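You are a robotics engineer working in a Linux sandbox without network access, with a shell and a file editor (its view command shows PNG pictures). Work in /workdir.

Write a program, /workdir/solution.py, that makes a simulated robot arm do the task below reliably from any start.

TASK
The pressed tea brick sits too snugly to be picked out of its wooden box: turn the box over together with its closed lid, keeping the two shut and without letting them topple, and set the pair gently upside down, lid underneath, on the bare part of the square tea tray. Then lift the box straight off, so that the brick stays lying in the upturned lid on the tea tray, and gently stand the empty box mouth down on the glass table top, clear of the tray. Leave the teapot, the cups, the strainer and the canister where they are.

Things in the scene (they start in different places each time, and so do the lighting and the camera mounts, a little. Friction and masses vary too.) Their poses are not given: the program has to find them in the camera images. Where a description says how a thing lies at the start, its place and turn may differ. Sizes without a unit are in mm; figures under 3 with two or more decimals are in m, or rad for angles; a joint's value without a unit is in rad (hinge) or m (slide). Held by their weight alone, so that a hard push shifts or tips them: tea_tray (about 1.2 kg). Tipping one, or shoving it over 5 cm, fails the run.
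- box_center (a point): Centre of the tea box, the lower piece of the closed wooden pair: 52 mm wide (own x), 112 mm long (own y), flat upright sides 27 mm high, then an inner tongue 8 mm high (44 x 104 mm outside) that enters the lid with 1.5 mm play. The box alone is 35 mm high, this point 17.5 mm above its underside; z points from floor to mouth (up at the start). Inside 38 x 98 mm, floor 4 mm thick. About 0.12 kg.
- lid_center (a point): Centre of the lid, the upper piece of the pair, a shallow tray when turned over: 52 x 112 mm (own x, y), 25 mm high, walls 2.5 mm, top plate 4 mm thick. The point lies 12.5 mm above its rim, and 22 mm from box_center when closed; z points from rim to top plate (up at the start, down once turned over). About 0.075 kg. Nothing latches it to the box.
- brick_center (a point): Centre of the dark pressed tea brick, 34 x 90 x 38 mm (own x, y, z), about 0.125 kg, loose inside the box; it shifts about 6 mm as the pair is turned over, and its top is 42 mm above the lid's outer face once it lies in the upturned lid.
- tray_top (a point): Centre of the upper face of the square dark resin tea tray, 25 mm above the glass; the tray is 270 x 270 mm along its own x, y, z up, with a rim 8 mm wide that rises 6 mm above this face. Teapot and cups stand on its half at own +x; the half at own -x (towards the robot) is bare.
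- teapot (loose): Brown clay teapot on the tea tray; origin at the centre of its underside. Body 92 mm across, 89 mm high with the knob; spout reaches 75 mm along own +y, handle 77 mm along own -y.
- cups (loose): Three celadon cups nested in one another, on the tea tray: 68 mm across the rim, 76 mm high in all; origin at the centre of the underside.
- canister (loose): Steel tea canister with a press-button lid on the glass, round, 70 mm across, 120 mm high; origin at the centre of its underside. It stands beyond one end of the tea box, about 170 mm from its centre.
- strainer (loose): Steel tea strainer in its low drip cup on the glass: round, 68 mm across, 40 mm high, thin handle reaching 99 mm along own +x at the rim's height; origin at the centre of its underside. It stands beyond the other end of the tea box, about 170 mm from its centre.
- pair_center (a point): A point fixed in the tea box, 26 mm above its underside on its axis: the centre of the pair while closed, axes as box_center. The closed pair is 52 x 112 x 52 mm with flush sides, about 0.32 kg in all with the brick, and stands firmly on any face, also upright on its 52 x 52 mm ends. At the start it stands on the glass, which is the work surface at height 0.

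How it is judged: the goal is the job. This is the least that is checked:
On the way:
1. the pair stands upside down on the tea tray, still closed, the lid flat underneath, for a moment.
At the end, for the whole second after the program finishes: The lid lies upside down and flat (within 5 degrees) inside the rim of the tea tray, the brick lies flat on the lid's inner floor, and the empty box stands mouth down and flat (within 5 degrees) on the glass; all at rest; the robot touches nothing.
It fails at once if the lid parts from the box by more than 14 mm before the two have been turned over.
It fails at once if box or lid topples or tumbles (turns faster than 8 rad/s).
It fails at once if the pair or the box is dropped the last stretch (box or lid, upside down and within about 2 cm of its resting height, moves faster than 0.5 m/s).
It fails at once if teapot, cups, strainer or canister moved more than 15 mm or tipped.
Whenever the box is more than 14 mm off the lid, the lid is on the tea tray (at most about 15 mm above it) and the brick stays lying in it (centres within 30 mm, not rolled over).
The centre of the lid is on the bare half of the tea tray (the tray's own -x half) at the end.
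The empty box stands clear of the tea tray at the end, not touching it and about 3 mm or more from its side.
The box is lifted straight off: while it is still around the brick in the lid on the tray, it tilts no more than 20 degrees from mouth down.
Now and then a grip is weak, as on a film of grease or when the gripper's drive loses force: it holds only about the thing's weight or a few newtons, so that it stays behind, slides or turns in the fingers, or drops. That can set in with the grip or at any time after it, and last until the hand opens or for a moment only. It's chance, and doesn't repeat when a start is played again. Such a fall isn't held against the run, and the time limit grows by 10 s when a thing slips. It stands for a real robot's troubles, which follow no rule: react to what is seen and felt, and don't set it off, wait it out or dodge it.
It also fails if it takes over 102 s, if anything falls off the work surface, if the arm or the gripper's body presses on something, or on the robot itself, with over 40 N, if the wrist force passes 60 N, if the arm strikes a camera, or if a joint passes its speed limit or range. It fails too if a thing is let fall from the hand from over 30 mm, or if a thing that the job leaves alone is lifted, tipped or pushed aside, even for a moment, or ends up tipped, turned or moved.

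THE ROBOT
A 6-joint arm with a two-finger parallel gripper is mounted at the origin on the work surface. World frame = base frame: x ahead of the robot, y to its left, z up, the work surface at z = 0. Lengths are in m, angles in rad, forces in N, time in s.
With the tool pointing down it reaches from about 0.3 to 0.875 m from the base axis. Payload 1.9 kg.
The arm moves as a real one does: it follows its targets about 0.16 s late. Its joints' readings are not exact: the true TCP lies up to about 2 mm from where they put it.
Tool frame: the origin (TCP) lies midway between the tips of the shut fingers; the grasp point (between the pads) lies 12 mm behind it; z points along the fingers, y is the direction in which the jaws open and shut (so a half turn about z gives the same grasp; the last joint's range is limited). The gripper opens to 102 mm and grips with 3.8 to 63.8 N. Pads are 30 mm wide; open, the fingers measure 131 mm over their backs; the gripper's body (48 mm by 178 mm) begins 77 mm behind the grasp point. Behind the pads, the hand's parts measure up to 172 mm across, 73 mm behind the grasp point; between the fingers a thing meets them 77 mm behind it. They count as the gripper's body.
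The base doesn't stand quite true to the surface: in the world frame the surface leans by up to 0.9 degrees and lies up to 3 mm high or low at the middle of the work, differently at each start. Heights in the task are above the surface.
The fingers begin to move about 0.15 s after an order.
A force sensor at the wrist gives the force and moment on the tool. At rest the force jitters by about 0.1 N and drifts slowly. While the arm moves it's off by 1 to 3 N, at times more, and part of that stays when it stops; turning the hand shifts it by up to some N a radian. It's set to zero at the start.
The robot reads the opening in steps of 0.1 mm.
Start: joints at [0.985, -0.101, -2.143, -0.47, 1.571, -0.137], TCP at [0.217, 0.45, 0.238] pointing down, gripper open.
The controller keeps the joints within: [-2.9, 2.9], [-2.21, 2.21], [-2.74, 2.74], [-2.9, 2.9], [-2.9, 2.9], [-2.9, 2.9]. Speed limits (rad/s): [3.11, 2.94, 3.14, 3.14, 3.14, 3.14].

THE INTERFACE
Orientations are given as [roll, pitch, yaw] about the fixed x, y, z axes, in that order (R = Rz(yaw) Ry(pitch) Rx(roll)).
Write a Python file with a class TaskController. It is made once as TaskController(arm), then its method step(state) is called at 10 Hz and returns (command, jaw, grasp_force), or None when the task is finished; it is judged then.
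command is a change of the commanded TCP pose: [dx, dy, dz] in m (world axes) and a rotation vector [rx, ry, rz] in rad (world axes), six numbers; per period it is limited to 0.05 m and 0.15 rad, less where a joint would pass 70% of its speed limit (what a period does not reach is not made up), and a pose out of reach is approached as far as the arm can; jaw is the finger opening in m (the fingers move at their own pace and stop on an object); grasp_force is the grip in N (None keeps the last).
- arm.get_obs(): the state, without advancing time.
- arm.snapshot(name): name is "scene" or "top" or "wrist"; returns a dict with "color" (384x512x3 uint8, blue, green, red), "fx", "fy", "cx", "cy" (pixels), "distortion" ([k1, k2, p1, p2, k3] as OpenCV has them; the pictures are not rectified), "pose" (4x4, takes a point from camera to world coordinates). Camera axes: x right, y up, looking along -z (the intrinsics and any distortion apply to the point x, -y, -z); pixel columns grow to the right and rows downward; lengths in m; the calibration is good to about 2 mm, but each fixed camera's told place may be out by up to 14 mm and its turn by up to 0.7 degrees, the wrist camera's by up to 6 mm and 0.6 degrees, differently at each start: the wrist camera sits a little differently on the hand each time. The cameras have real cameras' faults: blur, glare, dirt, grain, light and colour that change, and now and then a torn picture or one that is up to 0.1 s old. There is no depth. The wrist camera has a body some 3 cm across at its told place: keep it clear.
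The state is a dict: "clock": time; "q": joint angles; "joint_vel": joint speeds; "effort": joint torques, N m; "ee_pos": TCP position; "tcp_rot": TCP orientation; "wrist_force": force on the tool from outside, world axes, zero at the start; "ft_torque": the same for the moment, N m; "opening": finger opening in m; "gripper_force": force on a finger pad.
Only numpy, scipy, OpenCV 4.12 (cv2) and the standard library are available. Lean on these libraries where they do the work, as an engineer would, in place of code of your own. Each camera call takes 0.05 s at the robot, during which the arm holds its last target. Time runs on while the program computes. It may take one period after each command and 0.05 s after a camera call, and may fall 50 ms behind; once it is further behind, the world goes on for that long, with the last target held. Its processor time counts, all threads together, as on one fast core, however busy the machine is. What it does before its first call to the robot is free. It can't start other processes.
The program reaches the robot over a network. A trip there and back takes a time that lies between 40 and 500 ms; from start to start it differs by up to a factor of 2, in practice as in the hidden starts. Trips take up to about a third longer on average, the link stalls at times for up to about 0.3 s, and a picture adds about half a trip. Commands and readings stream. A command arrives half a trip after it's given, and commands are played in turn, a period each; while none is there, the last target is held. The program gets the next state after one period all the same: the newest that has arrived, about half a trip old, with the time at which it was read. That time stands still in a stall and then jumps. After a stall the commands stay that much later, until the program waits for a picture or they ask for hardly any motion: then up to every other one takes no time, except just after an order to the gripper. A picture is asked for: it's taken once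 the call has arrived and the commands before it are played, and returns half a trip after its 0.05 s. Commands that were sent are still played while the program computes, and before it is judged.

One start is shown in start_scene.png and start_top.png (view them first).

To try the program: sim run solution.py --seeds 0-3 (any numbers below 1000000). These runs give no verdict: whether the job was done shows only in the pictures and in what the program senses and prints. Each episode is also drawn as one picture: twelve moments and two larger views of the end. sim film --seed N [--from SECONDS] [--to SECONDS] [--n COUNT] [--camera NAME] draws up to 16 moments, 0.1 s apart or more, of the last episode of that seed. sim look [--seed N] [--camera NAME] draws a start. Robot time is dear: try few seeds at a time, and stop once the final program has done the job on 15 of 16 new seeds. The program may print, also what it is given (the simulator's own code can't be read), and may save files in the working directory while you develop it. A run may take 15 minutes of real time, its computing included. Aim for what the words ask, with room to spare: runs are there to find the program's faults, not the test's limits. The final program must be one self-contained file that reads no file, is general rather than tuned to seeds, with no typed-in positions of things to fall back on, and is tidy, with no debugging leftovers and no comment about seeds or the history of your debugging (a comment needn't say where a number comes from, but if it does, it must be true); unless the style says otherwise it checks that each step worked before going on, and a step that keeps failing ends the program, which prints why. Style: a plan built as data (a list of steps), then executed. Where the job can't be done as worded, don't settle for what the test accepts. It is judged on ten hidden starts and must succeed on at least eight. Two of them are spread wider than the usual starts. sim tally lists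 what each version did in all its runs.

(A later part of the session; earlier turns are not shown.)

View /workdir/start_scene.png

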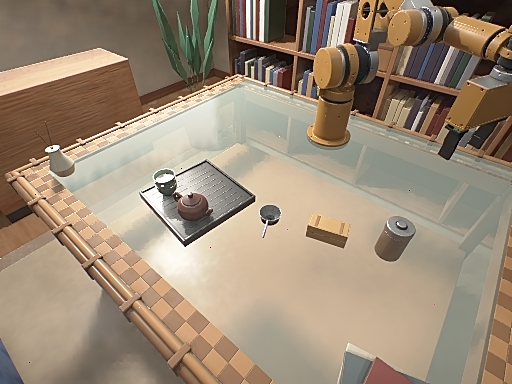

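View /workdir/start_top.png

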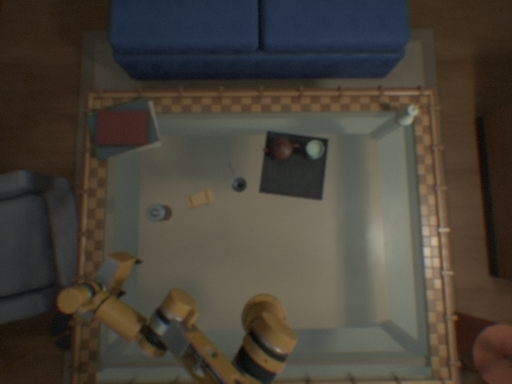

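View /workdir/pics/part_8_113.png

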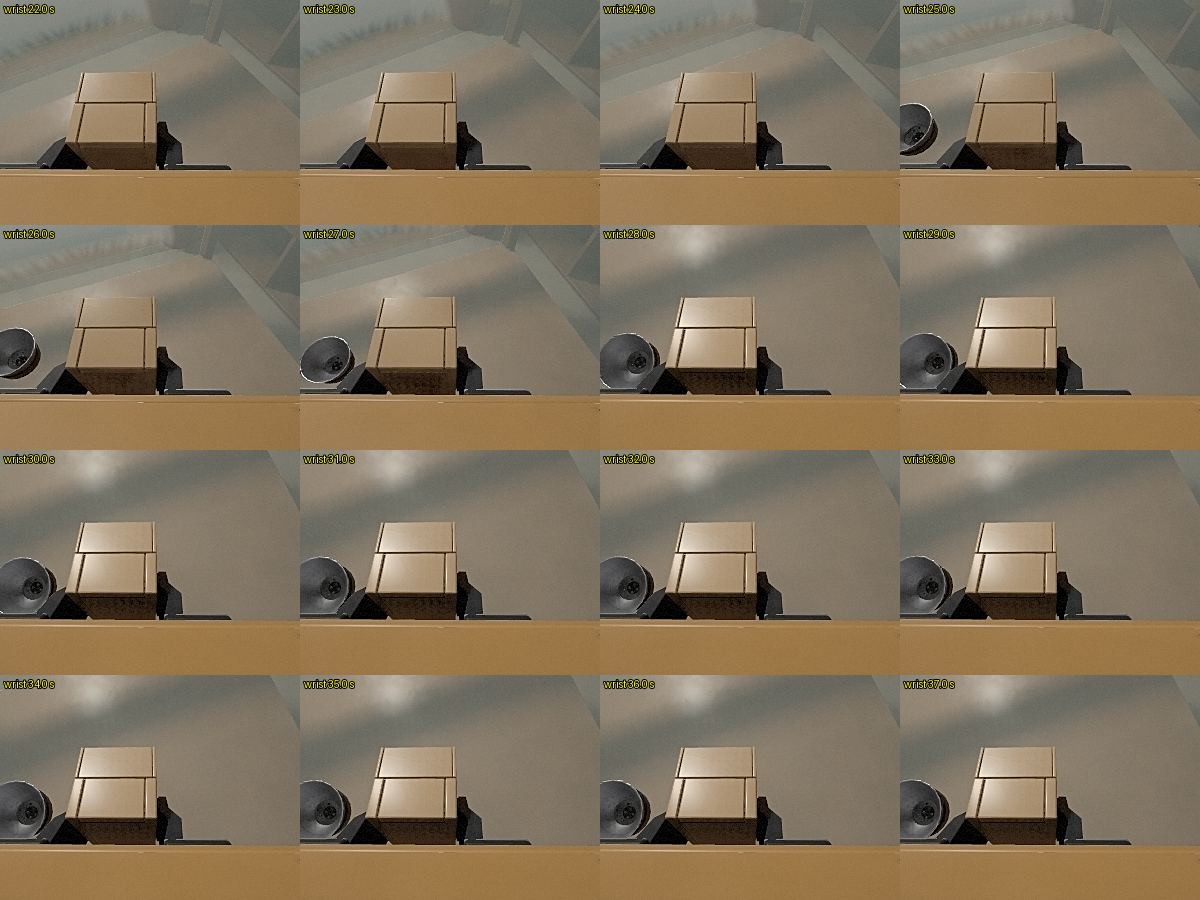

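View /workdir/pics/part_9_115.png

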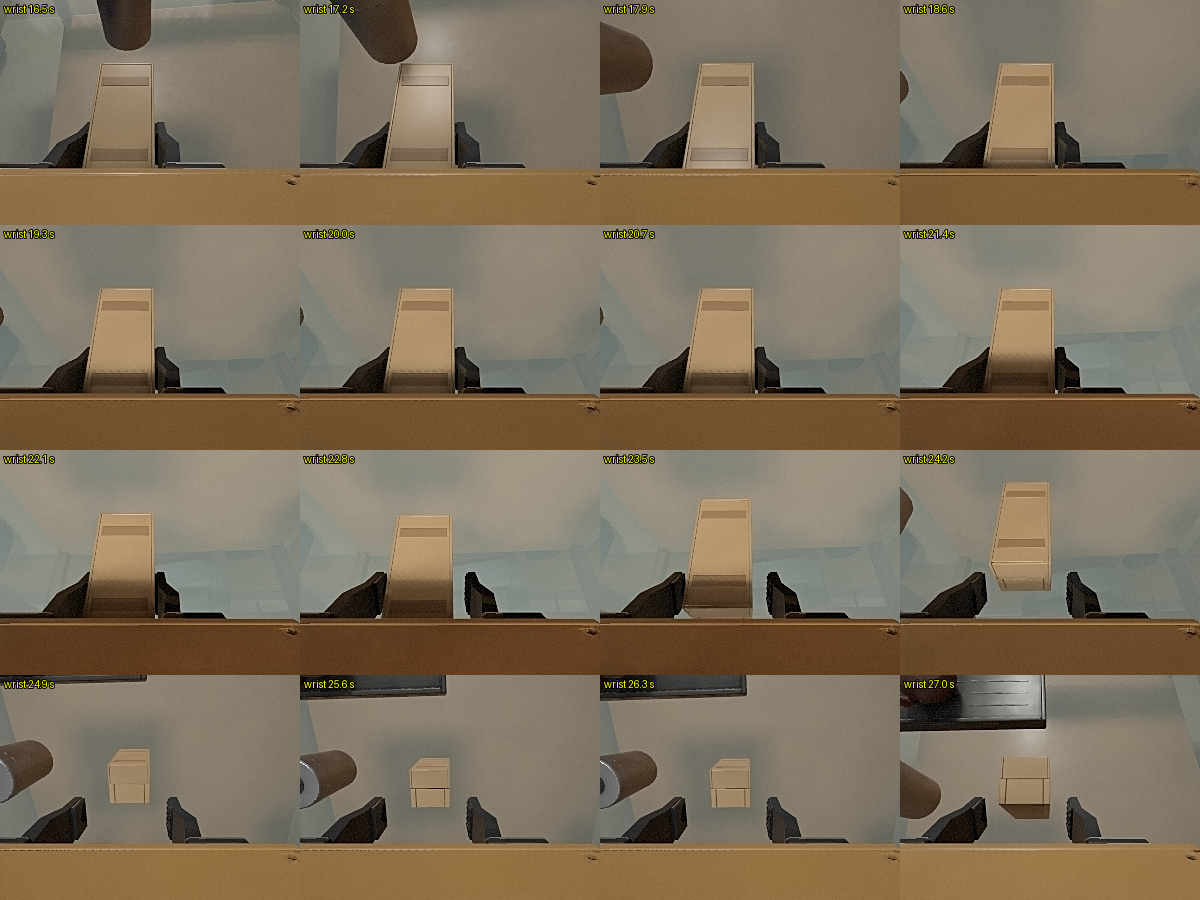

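```bash
cd /workdir && sim film --seed 113 --from 37.0 --to 38.5 --n 16 --camera wrist; sim film --seed 113 --from 24 --to 40 --n 16 --camera scene
```

```text
picture: /workdir/pics/part_10_113.png
picture: /workdir/pics/part_11_113.png
```

View /workdir/pics/part_10_113.png

View /workdir/pics/part_11_113.png

```bash
cd /workdir && cat dev/wrap.py dev/show.py; ls dev data
```

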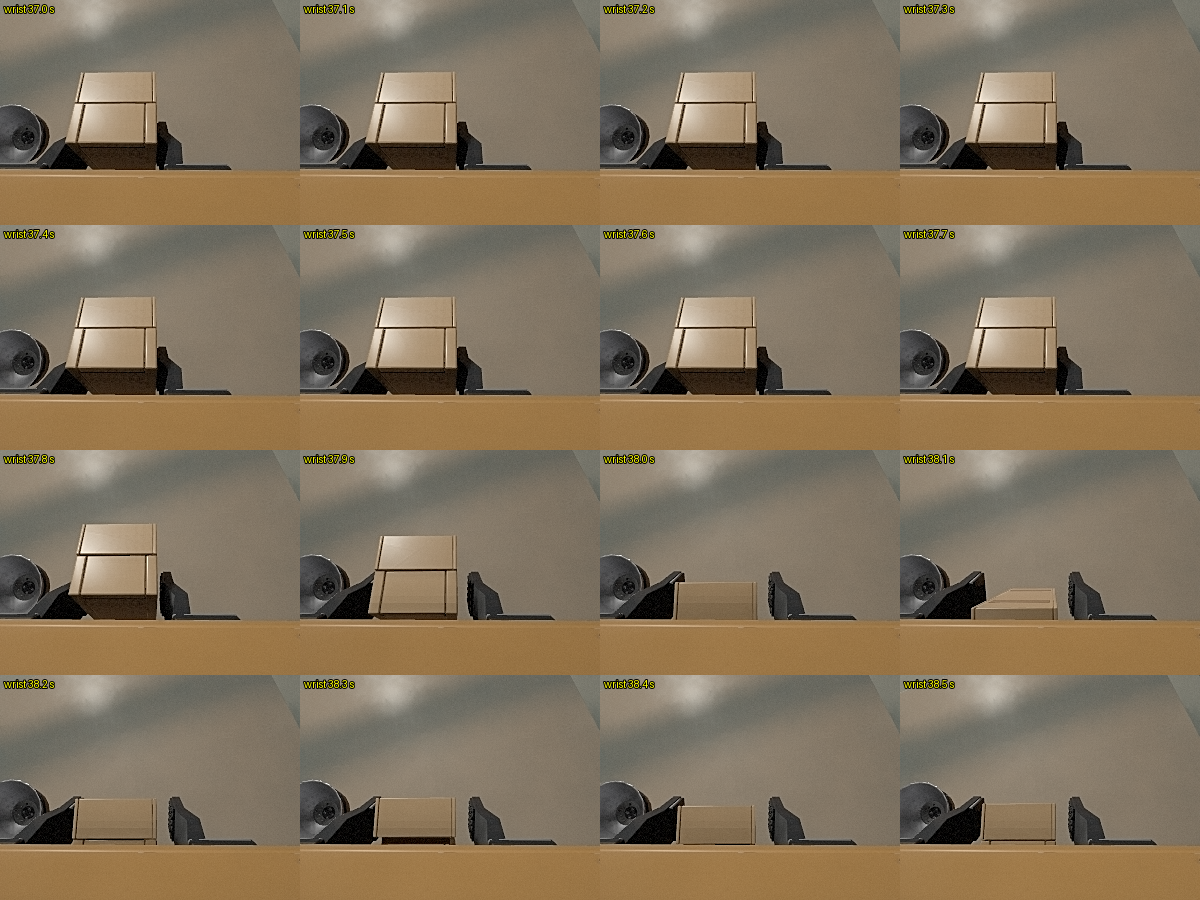

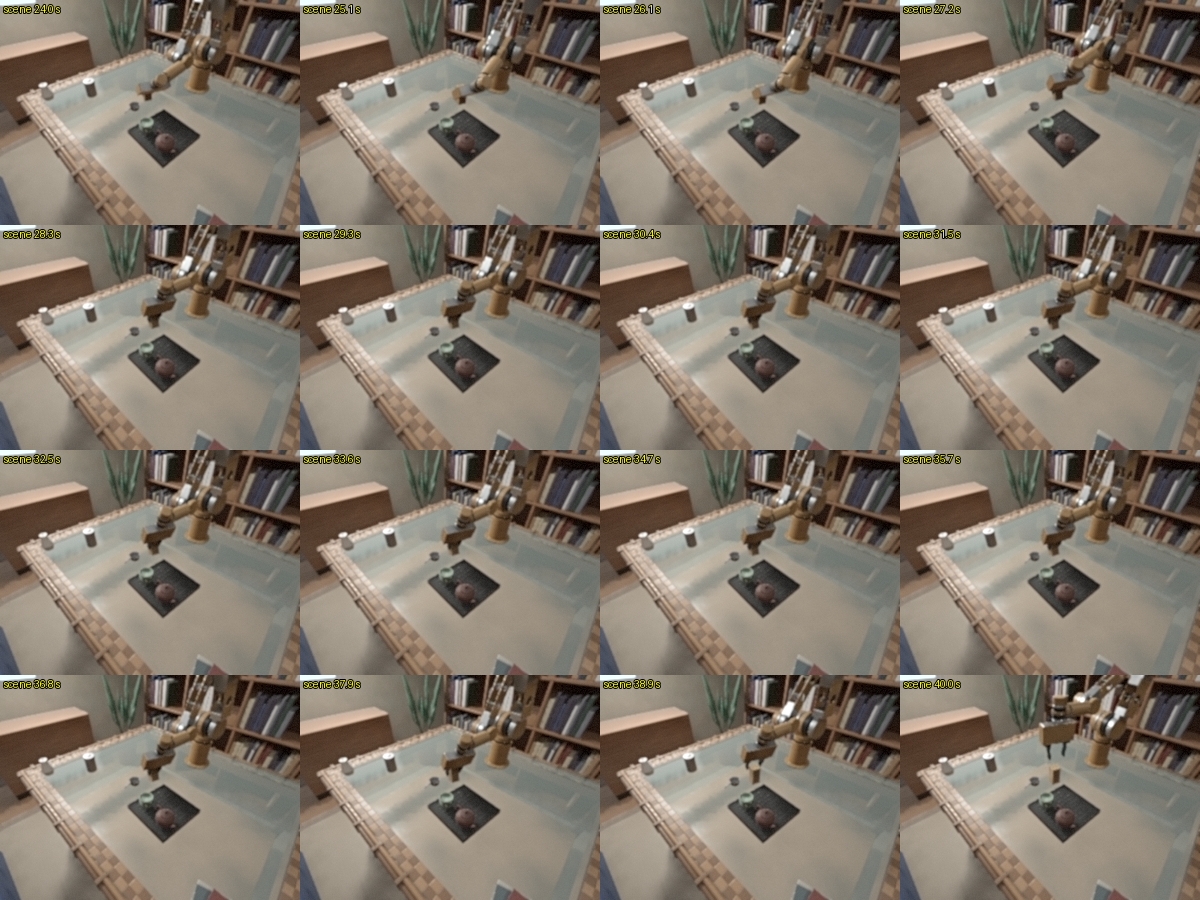

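```text
import sys, pickle, time, hashlib, importlib.util, numpy as np
spec=importlib.util.spec_from_file_location('solution','/workdir/solution.py'); S=importlib.util.module_from_spec(spec); sys.modules['solution']=S; spec.loader.exec_module(S)
def fm(p): return None if p is None else np.r_[p[:3]*1e3,np.degrees(p[3:])].round(1).tolist()
class Arm:
    def __init__(s,a,o): s.a,s.o=a,o
    def snapshot(s,n):
        r=s.a.snapshot(n); w=s.o.world
        s.o.pics.append(dict(cam=n,shot=r,state=s.o.state,what=s.o.what,mount=s.o.mount,told=s.o.told_mount,piece=w.piece.name,pose=None if w.pose is None else w.pose.copy(),grasp=w.grasp,tray=w.tray,lid=w.lid,levels=list(w.levels),posts=list(w.posts),hand=s.o.hand)); return r
class TaskController(S.TaskController):
    def __init__(s,arm):
        s.pics=[];s.log=[];s.what='';s.lines=[]
        super().__init__(Arm(arm,s))
        for n in ('fit_held','fit_resting','fit_tray'):
            def mk(f,n):
                def g(v,*a,**k):
                    r=f(v,*a,**k); s.pics[-1].setdefault('fits',[]).append((n,a[0].name if n!='fit_tray' else 'tray',r.matrix,r.support,a[1] if n!='fit_tray' else a[0])); return r
                return g
            setattr(S,n,mk(getattr(S,n),n))
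    def execute(s,plan,fail):
        for st in plan:
            s.what=st.what
            ok=yield from super().execute([st],fail)
            s.lines.append(f"{s.state['clock']:5.1f} {st.what:34s} {ok} {fm(s.world.pose)} Fz {s.force()[2]:.1f}")
            s.save()
            if not ok: return False
        return True
    def inject(s,r): return r
    def step(s,st):
        try: r=super().step(st)
        except Exception: s.save(); raise
        s.log.append(dict(st,what=s.what,hand=s.hand,target=s.target[:3,3]))
        if r is None or np.linalg.norm(st['wrist_force'])>25: s.save()
        return s.inject(r) if r is not None else None
    def save(s):
        if not hasattr(s,'tag'):
            s.tag=hashlib.md5([p for p in s.pics if p['cam']=='top'][0]['shot']['pose'].tobytes()).hexdigest()[:6]; print('tag',s.tag); open(f'/workdir/data/run_{s.tag}.pkl','wb').close(); s.n=(0,0,0)
        with open(f'/workdir/data/run_{s.tag}.pkl','ab') as f: pickle.dump((s.log[s.n[0]:],s.pics[s.n[1]:],s.lines[s.n[2]:]),f)
        s.n=(len(s.log),len(s.pics),len(s.lines))
import sys; sys.path[:0]=['.','dev']
from t1 import *
from ld import load
PC={'pair':corners(PAIR),'box':corners(BOX),'lid':corners(LID),'tray':TRAY_CORNERS}
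def view_of(p):
    h=p['shot']['pose']@np.linalg.inv(p['told']); return View({**p['shot'],'pose':h@p['mount']},(h,p['state']['opening']))
def fm(p): return np.r_[p[:3]*1e3,np.degrees(p[3:])].round(1).tolist()
if __name__=='__main__':
  log,pics,lines=load(sys.argv[1]); print('\n'.join(lines)); out=[]
  for k,p in enumerate(pics):
    if p['cam']!='wrist' or p['mount'] is None: continue
    v=view_of(p); im=np.clip(v.image-8,0,255).astype(np.uint8)
    if p.get('fits'):
        n,name,M,sup,e=max(p['fits'],key=lambda f:f[3]); draw(v,M,cuboid_edges(v,M,PC[name]),im); print(k,p['what'],n,name,round(sup,2),fm(pose_of(M,e)-e))
    if 'look at' in p['what']:
        for x,y,r,top in pics[-1]['posts'][1:]: cv2.polylines(im,[v.project(drum((r,top))+[x,y,0]).astype(np.int32)],True,(255,0,0))
    out.append((f"{k} {p['what']}",cv2.resize(im[:330],None,fx=.75,fy=.75,interpolation=cv2.INTER_AREA)))
  print(np.array(pics[-1]['levels'])*1e3); sheet(out,sys.argv[2] if len(sys.argv)>2 else 'm1.png',5)
data:
explore.pkl
run_0701e9.pkl
run_4a119d.pkl
run_5d02f2.pkl
run_67d50b.pkl
run_7027d8.pkl
run_7f3abe.pkl
run_8297ec.pkl
run_980aaf.pkl
run_998a20.pkl
run_d3897b.pkl
run_e64256.pkl
run_old1.pkl
start_0.pkl
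start_1.pkl
start_10.pkl
start_11.pkl
start_2.pkl
start_3.pkl
start_4.pkl
start_5.pkl
start_6.pkl
start_7.pkl
start_8.pkl
start_9.pkl

dev:
an.py
build.sh
ed.py
explore.py
feat.py
fing.py
forces.py
inj.py
inject.json
kin.py
ld.py
ortho.py
part.py
sheet.py
show.py
snap.py
t1.py
t10.py
t2.py
t3.py
t4.py
t5.py
t6.py
t7.py
t8.py
t9.py
tplan.py
tq.py
wrap.py
```

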